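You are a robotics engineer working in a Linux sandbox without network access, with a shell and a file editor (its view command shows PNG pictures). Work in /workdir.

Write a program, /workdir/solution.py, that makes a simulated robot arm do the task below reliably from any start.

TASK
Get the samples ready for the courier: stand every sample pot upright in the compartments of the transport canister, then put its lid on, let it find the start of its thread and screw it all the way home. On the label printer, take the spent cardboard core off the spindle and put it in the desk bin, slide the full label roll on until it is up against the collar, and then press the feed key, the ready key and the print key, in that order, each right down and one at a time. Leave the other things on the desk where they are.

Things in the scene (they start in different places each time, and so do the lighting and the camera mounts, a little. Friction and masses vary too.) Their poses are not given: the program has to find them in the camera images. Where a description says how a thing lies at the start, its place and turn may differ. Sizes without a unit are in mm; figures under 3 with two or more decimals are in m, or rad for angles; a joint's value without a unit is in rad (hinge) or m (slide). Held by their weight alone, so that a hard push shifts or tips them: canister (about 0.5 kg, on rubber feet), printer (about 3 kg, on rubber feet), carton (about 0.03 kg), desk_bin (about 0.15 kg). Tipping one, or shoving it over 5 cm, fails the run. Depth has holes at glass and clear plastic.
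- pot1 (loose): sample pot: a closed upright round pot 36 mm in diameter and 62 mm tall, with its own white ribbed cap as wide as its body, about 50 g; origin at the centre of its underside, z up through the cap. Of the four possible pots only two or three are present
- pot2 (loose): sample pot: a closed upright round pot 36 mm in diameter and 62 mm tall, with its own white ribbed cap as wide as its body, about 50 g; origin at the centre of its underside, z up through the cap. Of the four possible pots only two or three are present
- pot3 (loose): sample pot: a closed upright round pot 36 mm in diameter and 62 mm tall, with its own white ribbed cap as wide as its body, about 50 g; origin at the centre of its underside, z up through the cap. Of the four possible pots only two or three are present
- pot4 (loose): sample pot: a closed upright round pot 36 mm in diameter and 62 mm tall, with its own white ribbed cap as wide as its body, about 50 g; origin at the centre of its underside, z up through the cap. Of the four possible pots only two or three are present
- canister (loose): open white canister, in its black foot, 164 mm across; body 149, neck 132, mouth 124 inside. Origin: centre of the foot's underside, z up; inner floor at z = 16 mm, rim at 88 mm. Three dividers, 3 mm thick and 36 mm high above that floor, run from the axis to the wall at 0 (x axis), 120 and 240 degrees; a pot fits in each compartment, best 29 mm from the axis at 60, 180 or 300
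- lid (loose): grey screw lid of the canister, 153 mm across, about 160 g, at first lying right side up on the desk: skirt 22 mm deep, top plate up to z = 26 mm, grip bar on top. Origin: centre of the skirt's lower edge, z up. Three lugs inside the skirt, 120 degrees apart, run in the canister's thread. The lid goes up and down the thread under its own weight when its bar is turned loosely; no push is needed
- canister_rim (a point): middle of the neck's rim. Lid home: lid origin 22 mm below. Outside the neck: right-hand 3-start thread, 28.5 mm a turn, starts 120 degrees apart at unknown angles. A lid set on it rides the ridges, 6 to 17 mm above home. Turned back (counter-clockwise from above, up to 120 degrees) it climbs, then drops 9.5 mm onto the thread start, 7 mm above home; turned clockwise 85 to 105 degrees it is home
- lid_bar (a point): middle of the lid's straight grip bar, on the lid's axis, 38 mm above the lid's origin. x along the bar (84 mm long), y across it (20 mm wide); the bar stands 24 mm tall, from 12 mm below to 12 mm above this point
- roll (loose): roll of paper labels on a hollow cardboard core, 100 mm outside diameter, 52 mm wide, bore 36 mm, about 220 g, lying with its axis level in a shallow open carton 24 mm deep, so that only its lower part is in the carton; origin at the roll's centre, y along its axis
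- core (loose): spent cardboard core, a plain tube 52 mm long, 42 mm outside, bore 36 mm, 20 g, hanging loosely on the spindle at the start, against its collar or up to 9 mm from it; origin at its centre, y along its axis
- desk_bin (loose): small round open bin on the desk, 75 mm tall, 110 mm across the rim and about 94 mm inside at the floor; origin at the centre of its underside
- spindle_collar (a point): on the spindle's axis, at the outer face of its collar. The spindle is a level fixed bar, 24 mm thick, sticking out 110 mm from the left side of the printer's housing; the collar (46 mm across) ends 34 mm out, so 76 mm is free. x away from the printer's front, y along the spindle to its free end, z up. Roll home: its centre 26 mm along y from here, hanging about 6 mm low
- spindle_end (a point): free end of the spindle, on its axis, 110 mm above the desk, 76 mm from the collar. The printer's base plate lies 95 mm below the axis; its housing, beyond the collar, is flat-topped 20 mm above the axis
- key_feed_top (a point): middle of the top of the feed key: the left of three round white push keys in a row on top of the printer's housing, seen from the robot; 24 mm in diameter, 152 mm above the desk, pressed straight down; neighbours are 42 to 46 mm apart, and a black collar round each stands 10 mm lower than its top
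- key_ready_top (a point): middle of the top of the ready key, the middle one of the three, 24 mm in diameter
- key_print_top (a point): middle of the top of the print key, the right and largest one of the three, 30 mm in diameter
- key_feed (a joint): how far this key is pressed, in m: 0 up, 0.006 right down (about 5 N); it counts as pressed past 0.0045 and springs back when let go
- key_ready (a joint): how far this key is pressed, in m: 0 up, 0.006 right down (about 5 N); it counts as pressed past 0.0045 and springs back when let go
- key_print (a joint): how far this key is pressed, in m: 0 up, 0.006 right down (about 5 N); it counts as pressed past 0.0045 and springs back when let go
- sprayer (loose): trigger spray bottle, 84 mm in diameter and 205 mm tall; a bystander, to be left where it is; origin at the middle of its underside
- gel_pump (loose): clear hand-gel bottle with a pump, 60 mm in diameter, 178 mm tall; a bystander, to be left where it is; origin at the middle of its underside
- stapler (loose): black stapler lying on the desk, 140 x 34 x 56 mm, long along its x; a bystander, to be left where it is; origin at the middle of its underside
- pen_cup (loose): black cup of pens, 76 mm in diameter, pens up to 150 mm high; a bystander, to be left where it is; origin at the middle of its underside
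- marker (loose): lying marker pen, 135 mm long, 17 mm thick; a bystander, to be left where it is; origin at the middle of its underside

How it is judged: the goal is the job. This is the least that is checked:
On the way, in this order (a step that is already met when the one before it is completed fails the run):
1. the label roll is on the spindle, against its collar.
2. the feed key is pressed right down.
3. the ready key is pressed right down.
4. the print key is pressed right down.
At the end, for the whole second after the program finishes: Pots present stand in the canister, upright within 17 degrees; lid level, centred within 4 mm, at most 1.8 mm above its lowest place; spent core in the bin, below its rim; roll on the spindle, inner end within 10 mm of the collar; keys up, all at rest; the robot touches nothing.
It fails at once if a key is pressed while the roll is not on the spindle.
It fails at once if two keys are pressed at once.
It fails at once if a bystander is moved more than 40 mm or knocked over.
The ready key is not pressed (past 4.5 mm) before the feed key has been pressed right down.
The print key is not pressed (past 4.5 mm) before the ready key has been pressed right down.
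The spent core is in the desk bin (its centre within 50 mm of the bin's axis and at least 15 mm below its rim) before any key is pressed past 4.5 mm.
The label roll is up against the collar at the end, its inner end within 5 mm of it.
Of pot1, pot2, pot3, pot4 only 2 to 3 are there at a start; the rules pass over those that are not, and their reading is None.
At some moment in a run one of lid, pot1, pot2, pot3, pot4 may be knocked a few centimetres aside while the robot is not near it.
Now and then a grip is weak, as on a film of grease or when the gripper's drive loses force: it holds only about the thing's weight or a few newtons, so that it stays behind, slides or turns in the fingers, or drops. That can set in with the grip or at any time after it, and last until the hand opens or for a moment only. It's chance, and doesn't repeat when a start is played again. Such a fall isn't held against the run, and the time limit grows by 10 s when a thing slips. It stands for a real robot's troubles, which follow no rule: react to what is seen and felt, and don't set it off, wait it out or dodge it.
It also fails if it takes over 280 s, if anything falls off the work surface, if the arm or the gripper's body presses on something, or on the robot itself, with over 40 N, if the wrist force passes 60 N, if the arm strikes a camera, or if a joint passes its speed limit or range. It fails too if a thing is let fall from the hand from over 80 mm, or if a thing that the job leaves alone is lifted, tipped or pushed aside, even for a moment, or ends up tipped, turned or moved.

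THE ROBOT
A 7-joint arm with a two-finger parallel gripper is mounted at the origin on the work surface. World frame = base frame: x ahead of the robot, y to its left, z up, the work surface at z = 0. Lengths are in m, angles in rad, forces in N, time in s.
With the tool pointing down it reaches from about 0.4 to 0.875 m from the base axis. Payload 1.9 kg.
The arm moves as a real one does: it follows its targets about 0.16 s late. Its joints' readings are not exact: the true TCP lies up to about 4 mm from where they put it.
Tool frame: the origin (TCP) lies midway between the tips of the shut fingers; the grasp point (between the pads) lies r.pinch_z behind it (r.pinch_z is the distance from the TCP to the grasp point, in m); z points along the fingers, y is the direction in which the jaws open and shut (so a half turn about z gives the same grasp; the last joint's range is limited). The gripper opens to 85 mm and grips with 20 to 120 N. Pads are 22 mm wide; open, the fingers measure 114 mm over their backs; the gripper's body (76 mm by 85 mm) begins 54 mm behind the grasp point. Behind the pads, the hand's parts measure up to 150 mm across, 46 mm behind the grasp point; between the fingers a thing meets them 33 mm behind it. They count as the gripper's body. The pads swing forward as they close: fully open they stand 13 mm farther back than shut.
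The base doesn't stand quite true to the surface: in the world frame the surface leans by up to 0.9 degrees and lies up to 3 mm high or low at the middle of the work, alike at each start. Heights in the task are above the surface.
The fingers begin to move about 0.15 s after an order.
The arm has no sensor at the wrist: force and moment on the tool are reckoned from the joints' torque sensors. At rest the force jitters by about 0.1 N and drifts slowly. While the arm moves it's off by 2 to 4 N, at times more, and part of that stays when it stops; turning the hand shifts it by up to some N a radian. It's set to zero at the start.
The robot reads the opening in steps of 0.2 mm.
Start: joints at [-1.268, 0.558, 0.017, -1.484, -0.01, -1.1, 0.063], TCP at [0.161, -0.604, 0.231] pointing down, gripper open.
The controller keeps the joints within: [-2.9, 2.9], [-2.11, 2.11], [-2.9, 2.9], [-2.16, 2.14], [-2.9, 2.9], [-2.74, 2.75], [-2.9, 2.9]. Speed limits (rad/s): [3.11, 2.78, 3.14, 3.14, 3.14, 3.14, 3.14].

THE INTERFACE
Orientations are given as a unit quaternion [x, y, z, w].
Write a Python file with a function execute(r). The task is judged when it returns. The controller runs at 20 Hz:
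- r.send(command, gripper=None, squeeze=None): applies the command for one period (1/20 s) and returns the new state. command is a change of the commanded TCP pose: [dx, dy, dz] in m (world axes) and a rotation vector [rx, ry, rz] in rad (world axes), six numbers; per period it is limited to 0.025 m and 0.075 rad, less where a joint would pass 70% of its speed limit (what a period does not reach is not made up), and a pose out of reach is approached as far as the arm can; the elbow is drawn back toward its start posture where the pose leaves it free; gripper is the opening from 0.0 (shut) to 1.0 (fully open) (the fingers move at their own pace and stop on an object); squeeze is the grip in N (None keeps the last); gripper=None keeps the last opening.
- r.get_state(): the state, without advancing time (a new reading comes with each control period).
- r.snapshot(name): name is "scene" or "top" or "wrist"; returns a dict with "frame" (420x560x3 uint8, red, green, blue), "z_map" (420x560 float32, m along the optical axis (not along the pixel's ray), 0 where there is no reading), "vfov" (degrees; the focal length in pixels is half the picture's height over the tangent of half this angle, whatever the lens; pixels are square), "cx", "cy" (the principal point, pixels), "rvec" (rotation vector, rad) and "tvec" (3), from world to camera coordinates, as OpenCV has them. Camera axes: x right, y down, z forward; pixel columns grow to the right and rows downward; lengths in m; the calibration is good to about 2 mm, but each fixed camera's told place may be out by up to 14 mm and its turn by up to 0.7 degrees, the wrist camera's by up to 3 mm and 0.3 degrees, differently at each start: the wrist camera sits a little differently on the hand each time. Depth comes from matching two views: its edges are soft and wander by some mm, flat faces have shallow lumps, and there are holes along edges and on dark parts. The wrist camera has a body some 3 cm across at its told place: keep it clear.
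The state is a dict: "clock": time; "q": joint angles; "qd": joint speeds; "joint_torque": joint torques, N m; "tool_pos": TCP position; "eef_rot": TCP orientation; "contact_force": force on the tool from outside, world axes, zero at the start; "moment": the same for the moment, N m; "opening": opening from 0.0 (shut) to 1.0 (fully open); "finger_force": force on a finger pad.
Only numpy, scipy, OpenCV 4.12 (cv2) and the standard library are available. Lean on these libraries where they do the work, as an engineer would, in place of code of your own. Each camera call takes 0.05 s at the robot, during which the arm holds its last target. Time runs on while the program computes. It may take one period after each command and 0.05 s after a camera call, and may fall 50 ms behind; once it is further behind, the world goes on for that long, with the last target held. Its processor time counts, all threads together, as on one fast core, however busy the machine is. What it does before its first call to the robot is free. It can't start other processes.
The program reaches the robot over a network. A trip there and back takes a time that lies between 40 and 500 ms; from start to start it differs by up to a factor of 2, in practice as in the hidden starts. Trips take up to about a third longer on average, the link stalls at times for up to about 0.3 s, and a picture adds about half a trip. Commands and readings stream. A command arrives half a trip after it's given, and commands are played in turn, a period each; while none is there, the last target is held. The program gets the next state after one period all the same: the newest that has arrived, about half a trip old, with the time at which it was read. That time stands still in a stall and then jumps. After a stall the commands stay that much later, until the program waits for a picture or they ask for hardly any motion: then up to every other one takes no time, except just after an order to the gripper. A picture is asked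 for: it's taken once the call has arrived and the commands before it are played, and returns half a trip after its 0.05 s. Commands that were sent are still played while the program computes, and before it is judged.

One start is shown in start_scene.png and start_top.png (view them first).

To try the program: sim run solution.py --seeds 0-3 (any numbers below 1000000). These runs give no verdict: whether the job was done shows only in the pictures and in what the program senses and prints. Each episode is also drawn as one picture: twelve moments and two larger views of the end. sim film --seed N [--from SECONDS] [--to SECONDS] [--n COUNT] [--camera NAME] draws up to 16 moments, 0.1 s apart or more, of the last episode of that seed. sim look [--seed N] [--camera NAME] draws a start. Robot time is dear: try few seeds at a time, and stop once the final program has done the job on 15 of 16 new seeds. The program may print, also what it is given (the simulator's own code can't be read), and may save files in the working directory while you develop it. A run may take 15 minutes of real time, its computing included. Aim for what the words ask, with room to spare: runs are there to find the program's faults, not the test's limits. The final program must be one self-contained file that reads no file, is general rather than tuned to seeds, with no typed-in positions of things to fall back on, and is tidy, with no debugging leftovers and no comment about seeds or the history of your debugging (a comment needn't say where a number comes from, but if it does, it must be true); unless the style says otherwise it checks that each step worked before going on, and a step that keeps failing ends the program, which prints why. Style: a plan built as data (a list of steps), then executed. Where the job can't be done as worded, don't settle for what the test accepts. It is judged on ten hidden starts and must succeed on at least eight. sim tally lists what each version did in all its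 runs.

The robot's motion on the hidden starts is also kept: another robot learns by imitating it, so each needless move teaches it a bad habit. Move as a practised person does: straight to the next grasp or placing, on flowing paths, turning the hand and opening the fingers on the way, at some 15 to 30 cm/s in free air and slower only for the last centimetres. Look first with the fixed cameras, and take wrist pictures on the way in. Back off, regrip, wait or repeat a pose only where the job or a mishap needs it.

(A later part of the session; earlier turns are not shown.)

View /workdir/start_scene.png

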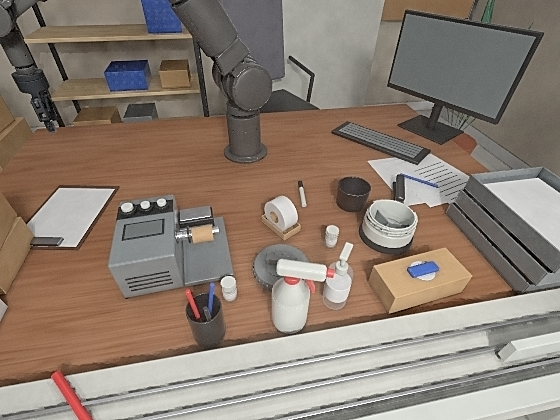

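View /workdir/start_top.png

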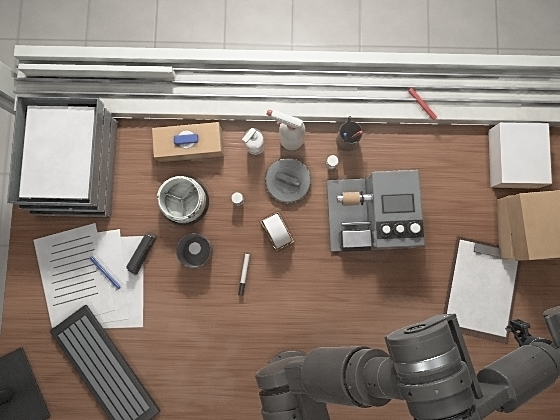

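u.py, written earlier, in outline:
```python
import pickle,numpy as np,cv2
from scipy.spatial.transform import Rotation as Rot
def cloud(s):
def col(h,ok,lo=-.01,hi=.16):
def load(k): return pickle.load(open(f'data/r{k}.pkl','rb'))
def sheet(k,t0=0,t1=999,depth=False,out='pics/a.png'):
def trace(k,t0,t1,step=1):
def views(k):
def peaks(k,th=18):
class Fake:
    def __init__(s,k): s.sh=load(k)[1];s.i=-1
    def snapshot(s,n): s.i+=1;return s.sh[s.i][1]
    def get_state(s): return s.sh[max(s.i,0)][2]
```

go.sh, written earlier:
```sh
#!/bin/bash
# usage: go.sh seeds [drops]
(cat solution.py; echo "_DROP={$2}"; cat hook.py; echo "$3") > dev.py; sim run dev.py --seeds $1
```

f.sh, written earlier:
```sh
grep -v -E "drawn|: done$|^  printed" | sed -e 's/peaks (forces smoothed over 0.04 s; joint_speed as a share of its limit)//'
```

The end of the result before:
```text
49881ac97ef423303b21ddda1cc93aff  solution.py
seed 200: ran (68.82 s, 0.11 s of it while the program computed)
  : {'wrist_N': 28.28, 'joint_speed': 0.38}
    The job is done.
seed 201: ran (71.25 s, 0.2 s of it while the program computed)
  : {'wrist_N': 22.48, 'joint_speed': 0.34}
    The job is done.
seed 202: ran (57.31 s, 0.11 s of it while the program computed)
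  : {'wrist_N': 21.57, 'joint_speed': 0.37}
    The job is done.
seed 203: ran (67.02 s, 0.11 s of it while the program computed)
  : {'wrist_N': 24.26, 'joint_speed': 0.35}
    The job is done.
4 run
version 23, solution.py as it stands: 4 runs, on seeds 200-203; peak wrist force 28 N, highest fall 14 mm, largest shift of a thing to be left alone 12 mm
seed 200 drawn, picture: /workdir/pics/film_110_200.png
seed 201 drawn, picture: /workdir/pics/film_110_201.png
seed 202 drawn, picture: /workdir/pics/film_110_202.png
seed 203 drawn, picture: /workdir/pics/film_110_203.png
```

```bash
cd /workdir && cat final1.txt; python3 - <<'E'
import cv2,numpy as np
ims=[cv2.imread(f'pics/film_110_{s}.png') for s in range(200,204)]
rows=[]
for im in ims:
    a=im[:225,:300];b=im[450:675,900:];d=cv2.absdiff(a,b)*2
    rows.append(cv2.resize(np.hstack([a,b,d])[60:200],None,fx=2,fy=2,interpolation=cv2.INTER_CUBIC))
cv2.imwrite('pics/a.png',np.vstack(rows))
E
```

View /workdir/pics/a.png

```text
seed 200: ran (68.82 s, 0.11 s of it while the program computed)
  peaks (forces smoothed over 0.04 s; joint_speed as a share of its limit): {'wrist_N': 28.28, 'joint_speed': 0.38}
  printed:
     10.2 s  stand pot 1 in the canister: done
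     17.8 s  stand pot 2 in the canister: done
     26.6 s  stand pot 3 in the canister: done
     41.3 s  screw the lid on: done
     50.2 s  put the spent core in the bin: done
     59.5 s  slide the roll onto the spindle: done
     62.8 s  press the feed key: done
     64.7 s  press the ready key: done
     66.6 s  press the print key: done
     67.4 s  lift the hand clear: done
    The job is done.
seed 201: ran (71.25 s, 0.2 s of it while the program computed)
  peaks (forces smoothed over 0.04 s; joint_speed as a share of its limit): {'wrist_N': 22.48, 'joint_speed': 0.34}
  printed:
     10.2 s  stand pot 1 in the canister: done
     19.3 s  stand pot 2 in the canister: done
     29.9 s  stand pot 3 in the canister: done
     44.6 s  screw the lid on: done
     53.6 s  put the spent core in the bin: done
     62.2 s  slide the roll onto the spindle: done
     65.3 s  press the feed key: done
     67.1 s  press the ready key: done
     69.1 s  press the print key: done
     69.9 s  lift the hand clear: done
    The job is done.
seed 202: ran (57.31 s, 0.11 s of it while the program computed)
  peaks (forces smoothed over 0.04 s; joint_speed as a share of its limit): {'wrist_N': 21.57, 'joint_speed': 0.37}
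  printed:
      9.6 s  stand pot 1 in the canister: done
     16.6 s  stand pot 2 in the canister: done
     30.0 s  screw the lid on: done
     39.6 s  put the spent core in the bin: done
     48.2 s  slide the roll onto the spindle: done
     51.4 s  press the feed key: done
     53.2 s  press the ready key: done
     55.1 s  press the print key: done
     55.9 s  lift the hand clear: done
    The job is done.
seed 203: ran (67.02 s, 0.11 s of it while the program computed)
  peaks (forces smoothed over 0.04 s; joint_speed as a share of its limit): {'wrist_N': 24.26, 'joint_speed': 0.35}
  printed:
     10.2 s  stand pot 1 in the canister: done
     17.4 s  stand pot 2 in the canister: done
     26.9 s  stand pot 3 in the canister: done
     39.2 s  screw the lid on: done
     49.8 s  put the spent core in the bin: done
     58.4 s  slide the roll onto the spindle: done
     61.2 s  press the feed key: done
     62.9 s  press the ready key: done
     64.8 s  press the print key: done
     65.5 s  lift the hand clear: done
    The job is done.
seed 200 drawn, picture: /workdir/pics/film_110_200.png
seed 201 drawn, picture: /workdir/pics/film_110_201.png
seed 202 drawn, picture: /workdir/pics/film_110_202.png
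seed 203 drawn, picture: /workdir/pics/film_110_203.png
4 run
```

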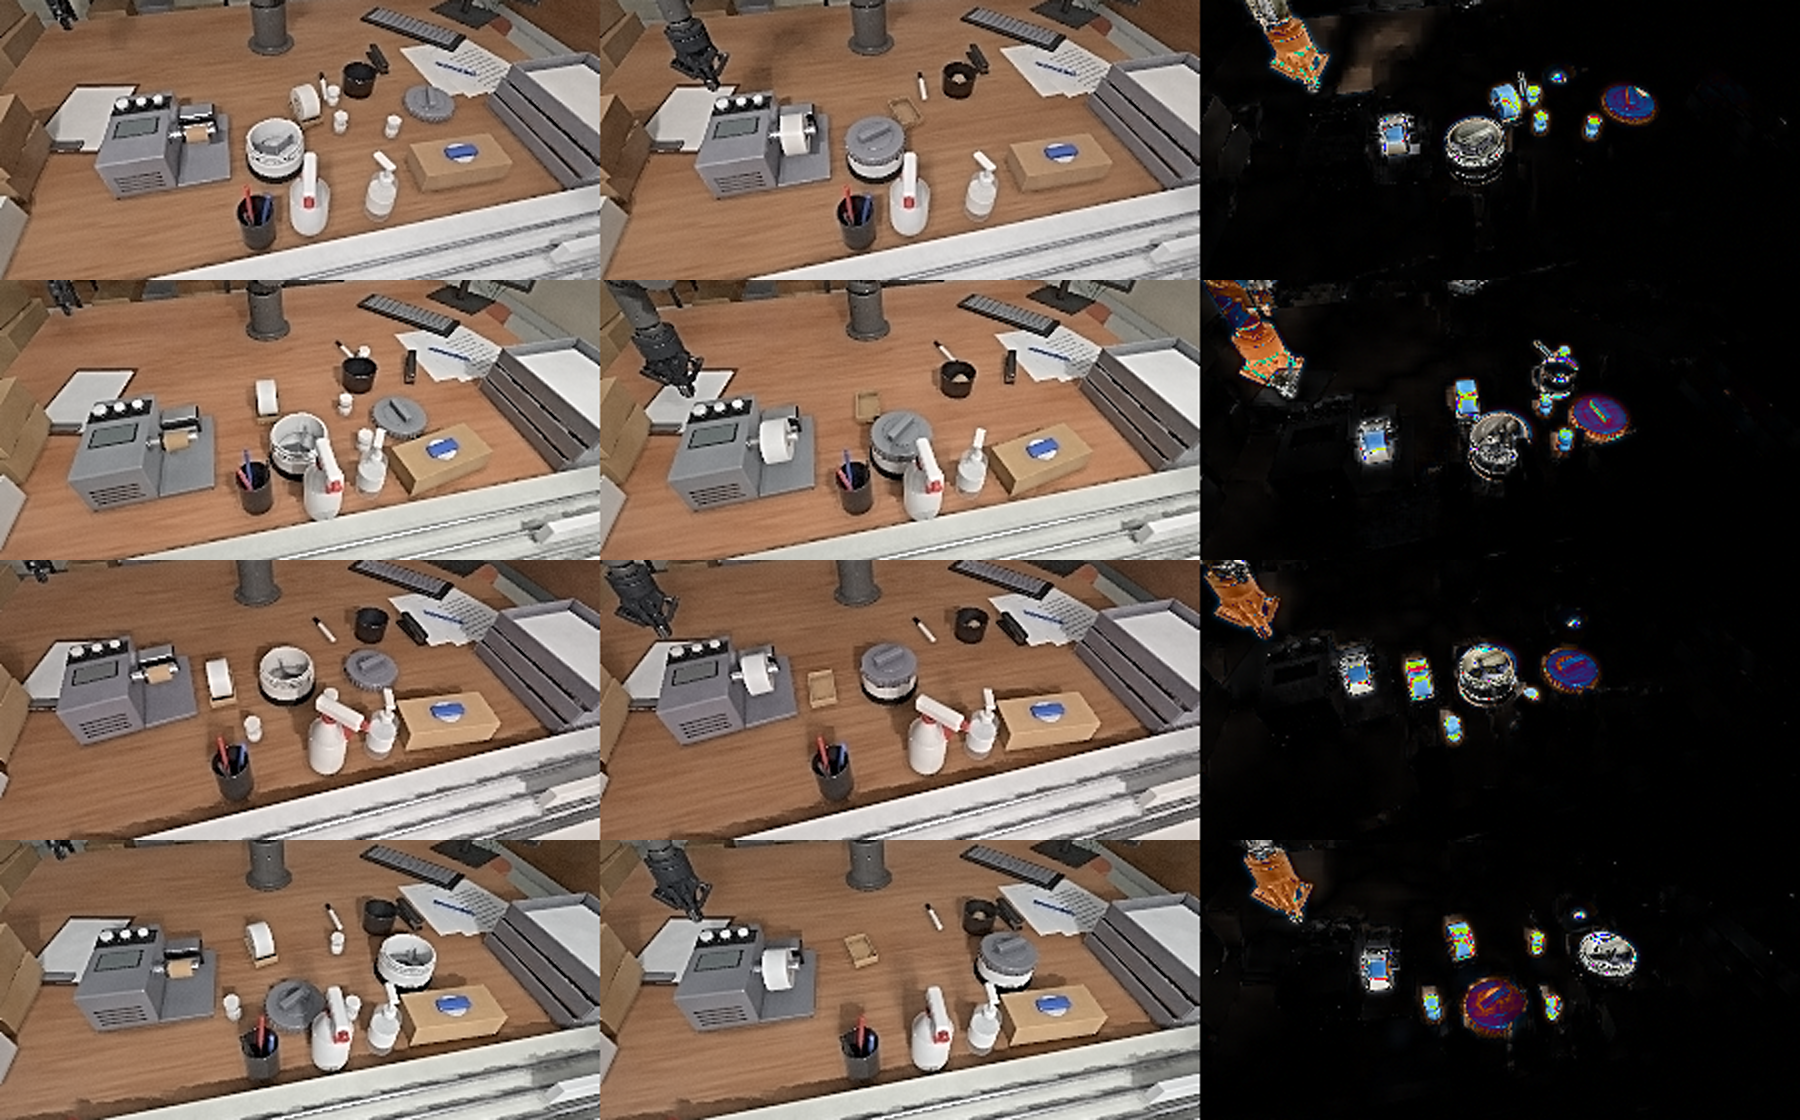

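```bash
cd /workdir && sim film --seed 201 --from 0 --to 9 --n 16 --camera scene; sim film --seed 200 --from 0 --to 9 --n 16 --camera scene
```

```text
picture: /workdir/pics/part_8_201.png
picture: /workdir/pics/part_9_200.png
```

View /workdir/pics/part_8_201.png

View /workdir/pics/part_9_200.png

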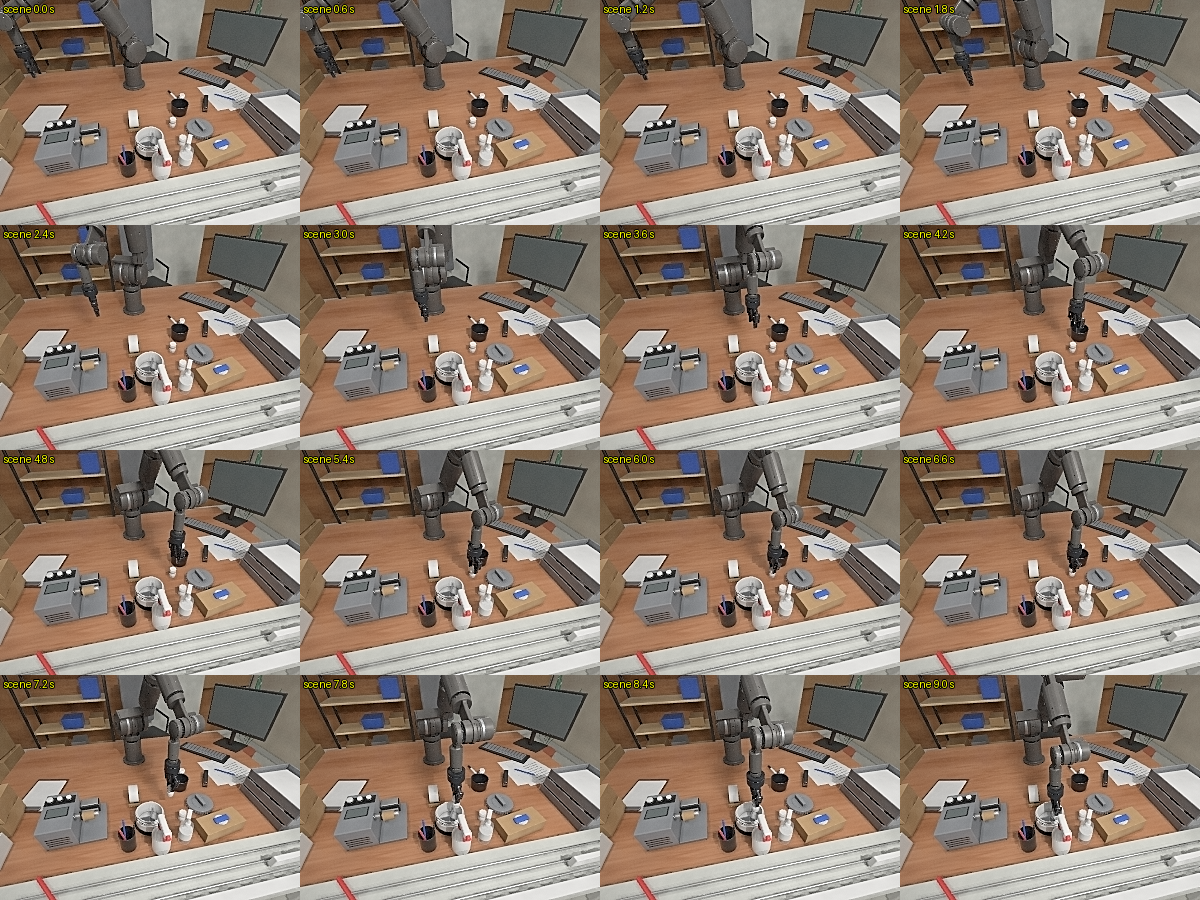

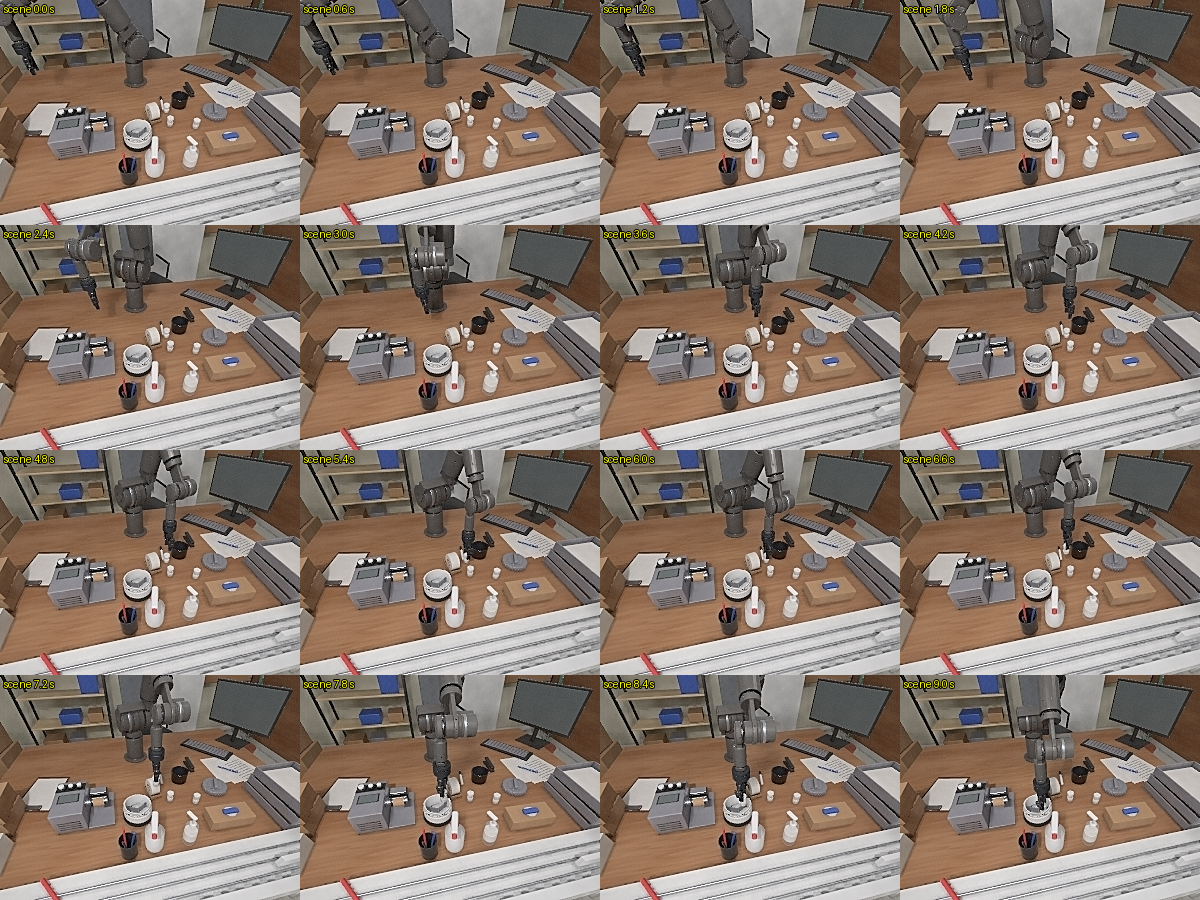

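```bash
cd /workdir && cat > z.py <<'E'
import cv2,numpy as np,sys
def crop(f,n,x0,y0,w=70,h=60,k=3.4):
    im=cv2.imread(f);T=[im[(i//4)*225:(i//4+1)*225,(i%4)*300:(i%4+1)*300] for i in range(n)]
    o=[]
    for t in T:
        c=cv2.resize(t[y0:y0+h,x0:x0+w],None,fx=k,fy=k,interpolation=cv2.INTER_CUBIC);c[:14,:70]=t[:14,:70];o.append(c)
    while len(o)%8:o.append(o[0]*0)
    return np.vstack([np.hstack(o[i:i+8]) for i in range(0,len(o),8)])
if __name__=='__main__':
    cv2.imwrite('pics/a.png',np.vstack([crop('pics/film_110_201.png',12,145,70),crop('pics/part_9_200.png',16,130,75),crop('pics/film_110_200.png',8,130,75)]))
E
python3 z.py
```

View /workdir/pics/a.png

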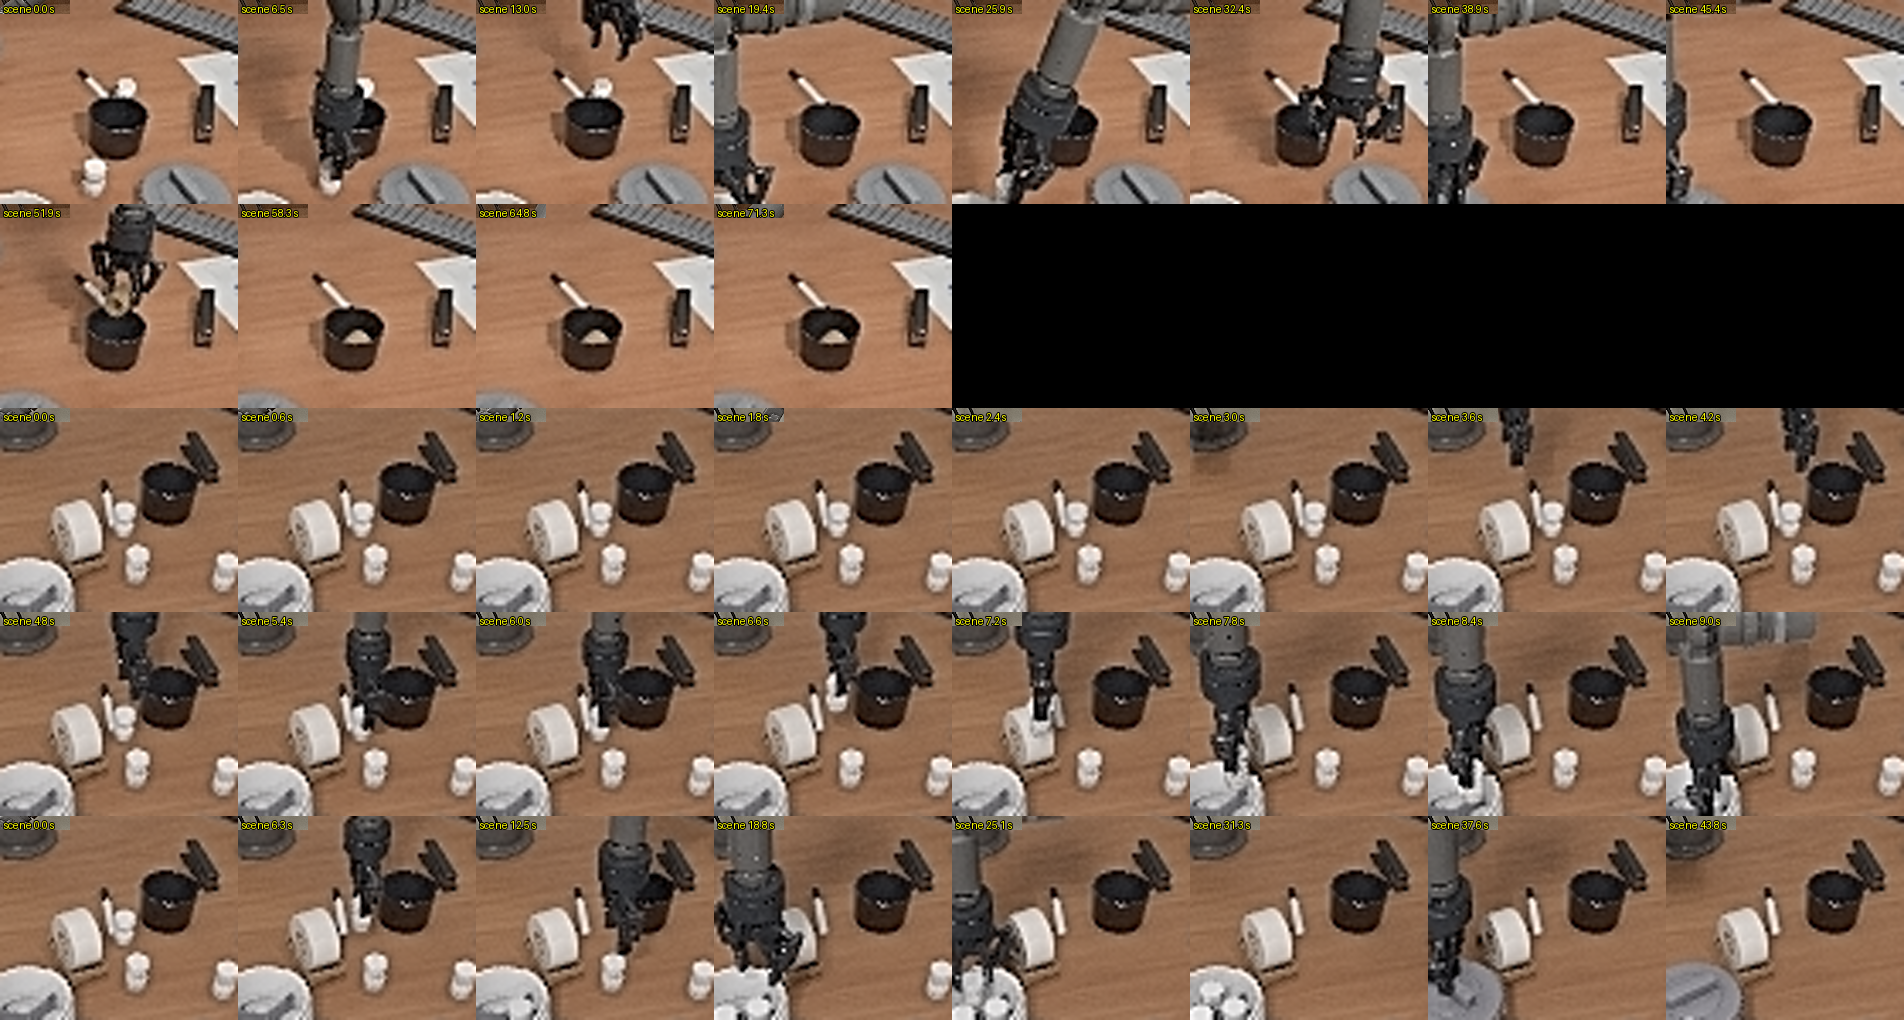

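```bash
cd /workdir && cat part.txt; ./go.sh 200,201 "" "$(cat part.txt)
_ONLY=['pot 1','pot 2']" | ./f.sh; sim tally | tail -3
```

```text
_mp=make_plan
def make_plan(job): return [s for s in _mp(job) if any(w in s.name for w in _ONLY)]
seed 200: ran (19.41 s, 0.11 s of it while the program computed)
  : {'wrist_N': 7.05, 'joint_speed': 0.28}
    The job is done.
    rec 6885
seed 201: ran (20.72 s, 0.11 s of it while the program computed)
  : {'wrist_N': 7.31, 'joint_speed': 0.24}
    The job is done.
    rec 4247
    weak 4 [(6.47, 3.7, 41), (6.52, 3.7, 41), (6.57, 3.4, 43), (6.62, 2.7, 47)]
2 run
version 22, dev.py: 3 runs, on seeds 3-4,10; peak wrist force 24 N, highest fall 10 mm, largest shift of a thing to be left alone 0 mm
version 23, solution.py as it stands: 4 runs, on seeds 200-203; peak wrist force 28 N, highest fall 14 mm, largest shift of a thing to be left alone 12 mm
version 24, dev.py: 2 runs, on seeds 200-201; peak wrist force 7 N, highest fall 0 mm, largest shift of a thing to be left alone 12 mm
```

```bash
cd /workdir && python3 -c "
from u import *
trace('6885',4,7,2);print();trace('4247',12.6,16.4,2)
sheet('6885',0,5,True,'pics/b.png');sheet('4247',12,15,True)
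a=cv2.imread('pics/a.png');b=cv2.imread('pics/b.png');a=cv2.resize(a,(b.shape[1],int(a.shape[0]*b.shape[1]/a.shape[1])));cv2.imwrite('pics/a.png',np.vstack([b,a]))"
```

View /workdir/pics/a.png

```text
4.13 [404.7 149.  153.4] [-4.8 -3.   1.3] yaw -90 F [-0.8 -0.7  0. ] Mz 0.20 g 58 57.9 0
4.23 [405.2 148.5 147.8] [-3.  -1.1  6.7] yaw -90 F [-2.4 -1.4  0.7] Mz 0.37 g 58 57.9 0
4.33 [406.2 147.5 136.6] [-2.6  0.4 17.9] yaw -90 F [-1.7 -0.4  1.2] Mz 0.17 g 58 57.9 0
4.43 [407.5 146.2 122.1] [-2.1  1.6 30.2] yaw -90 F [-1.3  0.2  1. ] Mz 0.02 g 58 57.9 0
4.53 [408.7 144.9 107.7] [ 0.5  2.8 38.5] yaw -90 F [-1.8 -0.2  0.9] Mz 0.12 g 58 57.9 0
4.63 [409.7 143.8  93.2] [ 3.8  4.4 42.2] yaw -90 F [-0.7 -0.3  0.4] Mz 0.14 g 58 57.9 0
4.73 [410.2 143.4  78.7] [ 4.4  3.8 42.5] yaw -90 F [0.  1.6 0. ] Mz -0.25 g 58 57.9 0
4.83 [410.2 143.3  64.6] [ 5.2  2.6 42. ] yaw -90 F [-0.3  2.2 -0.8] Mz -0.32 g 58 57.9 0
4.93 [410.2 143.3  54.3] [ 6.   1.8 37.6] yaw -90 F [ 0.1 -1.   1.2] Mz 0.14 g 58 57.9 0
5.03 [410.2 143.3  47.3] [ 6.2  1.4 30.1] yaw -90 F [-1.3  0.6 -0.6] Mz -0.00 g 58 57.9 0
5.13 [410.2 143.3  42.6] [ 5.7  1.1 21.8] yaw -90 F [ 1.1 -0.3  1.5] Mz 0.02 g 58 57.9 0
5.23 [410.2 143.3  40.2] [ 3.4  0.5 14.2] yaw -90 F [ 2.8  1.6 -1.8] Mz -0.40 g 58 57.9 0
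5.33 [410.2 143.3  40.2] [2.  0.2 7.6] yaw -90 F [ 0.6 -0.1 -1. ] Mz -0.01 g 0 57.9 0
5.43 [410.2 143.3  41.7] [ 1.3 -0.   2.1] yaw -90 F [ 0.6 -1.4 -1.2] Mz 0.19 g 0 57.9 0
5.53 [410.2 143.3  41.7] [ 0.8 -0.2  0.5] yaw -90 F [ 0.8 -2.3 -0.8] Mz 0.29 g 0 54.5 0
5.63 [410.2 143.3  41.7] [ 0.6 -0.3  0.5] yaw -90 F [ 0.1 -2.5 -0.4] Mz 0.38 g 0 40.0 0
5.73 [410.2 143.3  42.5] [ 0.5 -0.3 -0.2] yaw -90 F [ 1.  -1.   5.1] Mz 0.34 g 0 34.9 20
5.83 [410.2 143.3  48.1] [ 0.3 -0.4 -5.7] yaw -90 F [ 0.7 -1.5  1.6] Mz 0.27 g 0 34.9 20
5.93 [410.2 143.3  58.6] [  0.2  -0.4 -16.2] yaw -90 F [-0.5 -1.3 -0.8] Mz 0.23 g 0 34.9 20
6.03 [410.3 143.2  74.7] [ -1.8  -1.2 -31.6] yaw -90 F [ 0.3 -1.1 -0.9] Mz 0.16 g 0 34.9 20
6.13 [411.3 142.3  94.9] [ -5.8  -1.6 -46.2] yaw -90 F [ 0.7  0.  -3.1] Mz -0.03 g 0 34.9 20
6.23 [414.9 139.  110.4] [-10.7   1.7 -49.5] yaw -90 F [-0.2 -0.9 -2.4] Mz 0.15 g 0 34.9 20
6.33 [422.6 131.9 123.7] [-17.4   9.9 -45.7] yaw -90 F [ 0.5  1.2 -1.7] Mz -0.19 g 0 34.7 27
6.43 [435.2 120.2 137.9] [-27.6  20.8 -42.1] yaw -91 F [-0.3  0.  -3. ] Mz -0.03 g 0 34.7 27
6.53 [450.  106.4 151.8] [-38.3  32.8 -40.5] yaw -91 F [-1.5 -0.7 -2.9] Mz 0.24 g 0 34.7 27
6.63 [463.6  93.9 159. ] [-43.5  39.  -33.7] yaw -92 F [-2.4 -1.  -2. ] Mz 0.35 g 0 34.7 27
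6.73 [479.6  79.1 160.9] [-46.9  43.1 -21.7] yaw -93 F [ 1.1  0.6 -2.1] Mz -0.15 g 0 34.7 27
6.83 [498.6  61.5 159.7] [-51.8  48.4  -9.2] yaw -95 F [-2.1 -0.4 -1.8] Mz 0.21 g 0 34.7 27
6.93 [517.7  43.7 158.2] [-55.5  53.    1.2] yaw -97 F [-0.8  1.  -0.2] Mz -0.06 g 0 34.7 27

12.65 [307.3 305.6 123.3] [2.  0.3 3. ] yaw -60 F [-1.1  0.6  1.3] Mz 0.04 g 58 57.9 0
12.75 [307.7 305.2 117.7] [0.7 0.8 8.5] yaw -60 F [0.1 1.2 0.7] Mz 0.08 g 58 57.9 0
12.85 [308.5 304.2 106.4] [-0.1  2.  19.7] yaw -60 F [-0.1  1.   0.6] Mz 0.05 g 58 57.9 0
12.95 [309.3 303.1  91.9] [-0.4  3.1 31.2] yaw -60 F [0.7 0.4 3. ] Mz 0.01 g 58 57.9 0
13.05 [309.7 302.7  77.3] [-0.4  2.7 36.4] yaw -60 F [1.4 0.7 1.9] Mz 0.02 g 58 57.9 0
13.15 [309.7 302.6  63.1] [-0.2  1.3 36.8] yaw -60 F [1.5 1.4 1.9] Mz 0.08 g 58 57.9 0
13.25 [309.7 302.6  52.8] [-0.1  0.3 32.4] yaw -60 F [ 2.  -0.1  1.2] Mz -0.05 g 58 57.9 0
13.35 [309.7 302.6  45.8] [-0.  -0.2 25.3] yaw -60 F [0.2 0.7 2.9] Mz 0.05 g 58 57.9 0
13.45 [309.7 302.6  41. ] [-0.2 -0.6 18. ] yaw -60 F [0.  1.5 3.3] Mz 0.11 g 58 57.9 0
13.55 [309.7 302.6  38.6] [-0.3 -0.7 11.7] yaw -60 F [0.1 1.8 2.3] Mz 0.11 g 58 57.9 0
13.65 [309.7 302.6  38.6] [-0.2 -0.5  6.1] yaw -60 F [ 0.  -0.7  3.8] Mz -0.06 g 0 57.9 0
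13.75 [309.7 302.6  40.1] [-0.1 -0.5  1.3] yaw -60 F [-0.1 -0.4  3. ] Mz -0.02 g 0 57.9 0
13.85 [309.7 302.6  40.1] [-0.1 -0.5  0.3] yaw -60 F [0.  0.2 2.1] Mz 0.01 g 0 51.0 0
13.95 [309.7 302.6  40.1] [-0.2 -0.7  0.4] yaw -60 F [0.7 0.5 3.6] Mz 0.01 g 0 36.1 1
14.05 [309.7 302.6  40.9] [-0.2 -0.8 -0.4] yaw -60 F [0.1 1.2 8.1] Mz 0.01 g 0 34.9 20
14.15 [309.7 302.6  46.6] [-0.3 -0.9 -6. ] yaw -60 F [0.6 1.  4.9] Mz 0.02 g 0 34.9 20
14.25 [309.7 302.6  57.2] [ -0.3  -1.  -16.5] yaw -60 F [0.9 0.2 1.9] Mz -0.02 g 0 34.9 20
14.35 [309.8 302.5  73.5] [ -2.4  -3.2 -30.9] yaw -60 F [1.4 1.3 1. ] Mz 0.07 g 0 34.9 20
14.45 [310.9 301.6  91.3] [ -5.6  -4.2 -40.7] yaw -60 F [ 1.2  0.9 -0.8] Mz 0.06 g 0 34.9 20
14.55 [314.4 298.7 102.5] [ -8.7   0.2 -37.4] yaw -60 F [ 0.3  1.9 -0.4] Mz 0.11 g 0 34.7 27
14.65 [321.2 293.1 108.9] [-14.6   6.4 -27.2] yaw -60 F [0.5 2.2 0.9] Mz 0.12 g 0 34.7 27
14.75 [333.1 283.3 112.4] [-24.4  15.8 -16.8] yaw -60 F [-1.4  2.4  1.4] Mz 0.17 g 0 34.7 27
14.85 [349.7 269.6 114.5] [-35.6  26.8  -9.6] yaw -59 F [-1.9  4.1  1.7] Mz 0.26 g 0 34.7 27
14.95 [369.9 252.9 116.8] [-44.7  35.   -6.4] yaw -58 F [-2.6  1.7  2.4] Mz 0.13 g 0 34.7 27
15.05 [390.6 235.8 119.1] [-50.   38.1  -5.4] yaw -57 F [-1.1  2.  -0.1] Mz 0.15 g 0 34.7 27
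15.15 [411.2 218.7 121.4] [-52.6  40.1  -5. ] yaw -56 F [-1.   3.3 -0.3] Mz 0.24 g 0 34.7 27
15.25 [431.8 201.7 123.7] [-53.1  41.3  -3.7] yaw -54 F [-0.4  0.9  0.7] Mz 0.07 g 0 34.7 27
15.35 [452.5 184.6 125.9] [-52.9  41.8  -2.2] yaw -52 F [-0.5  1.9  2.1] Mz 0.14 g 0 34.7 27
15.45 [473.1 167.6 128.2] [-52.9  41.9  -1.9] yaw -50 F [-0.2  2.   0.5] Mz 0.15 g 0 34.7 27
15.55 [493.7 150.5 130.5] [-53.1  42.   -2. ] yaw -49 F [0.9 2.9 1.2] Mz 0.16 g 0 34.7 27
15.65 [514.4 133.5 132.8] [-53.3  42.   -2. ] yaw -47 F [-0.1  2.  -0.1] Mz 0.11 g 0 34.7 27
15.75 [535.  116.4 135.1] [-53.4  42.   -2. ] yaw -45 F [0.  1.5 1.2] Mz 0.10 g 0 34.7 27
15.85 [555.6  99.3 137.4] [-53.4  42.1  -1.9] yaw -43 F [-1.6  3.2  1.3] Mz 0.24 g 0 34.7 27
15.95 [576.3  82.3 139.7] [-53.5  42.1  -1.8] yaw -41 F [-0.9  2.9  1.3] Mz 0.19 g 0 34.7 27
16.05 [596.9  65.2 142. ] [-53.6  42.2  -1.8] yaw -39 F [-1.6  2.5  1.6] Mz 0.20 g 0 34.7 27
16.15 [617.5  48.2 144.3] [-53.7  42.3  -1.7] yaw -38 F [-1.   1.4  1.4] Mz 0.13 g 0 34.7 27
16.25 [638.1  31.2 146.5] [-53.6  42.3  -1.6] yaw -36 F [-0.1  0.7  2.7] Mz 0.04 g 0 34.7 27
16.35 [655.6  16.7 148.5] [-50.6  39.8  -1.2] yaw -34 F [-0.1  2.4  2.2] Mz 0.14 g 0 34.7 27
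```

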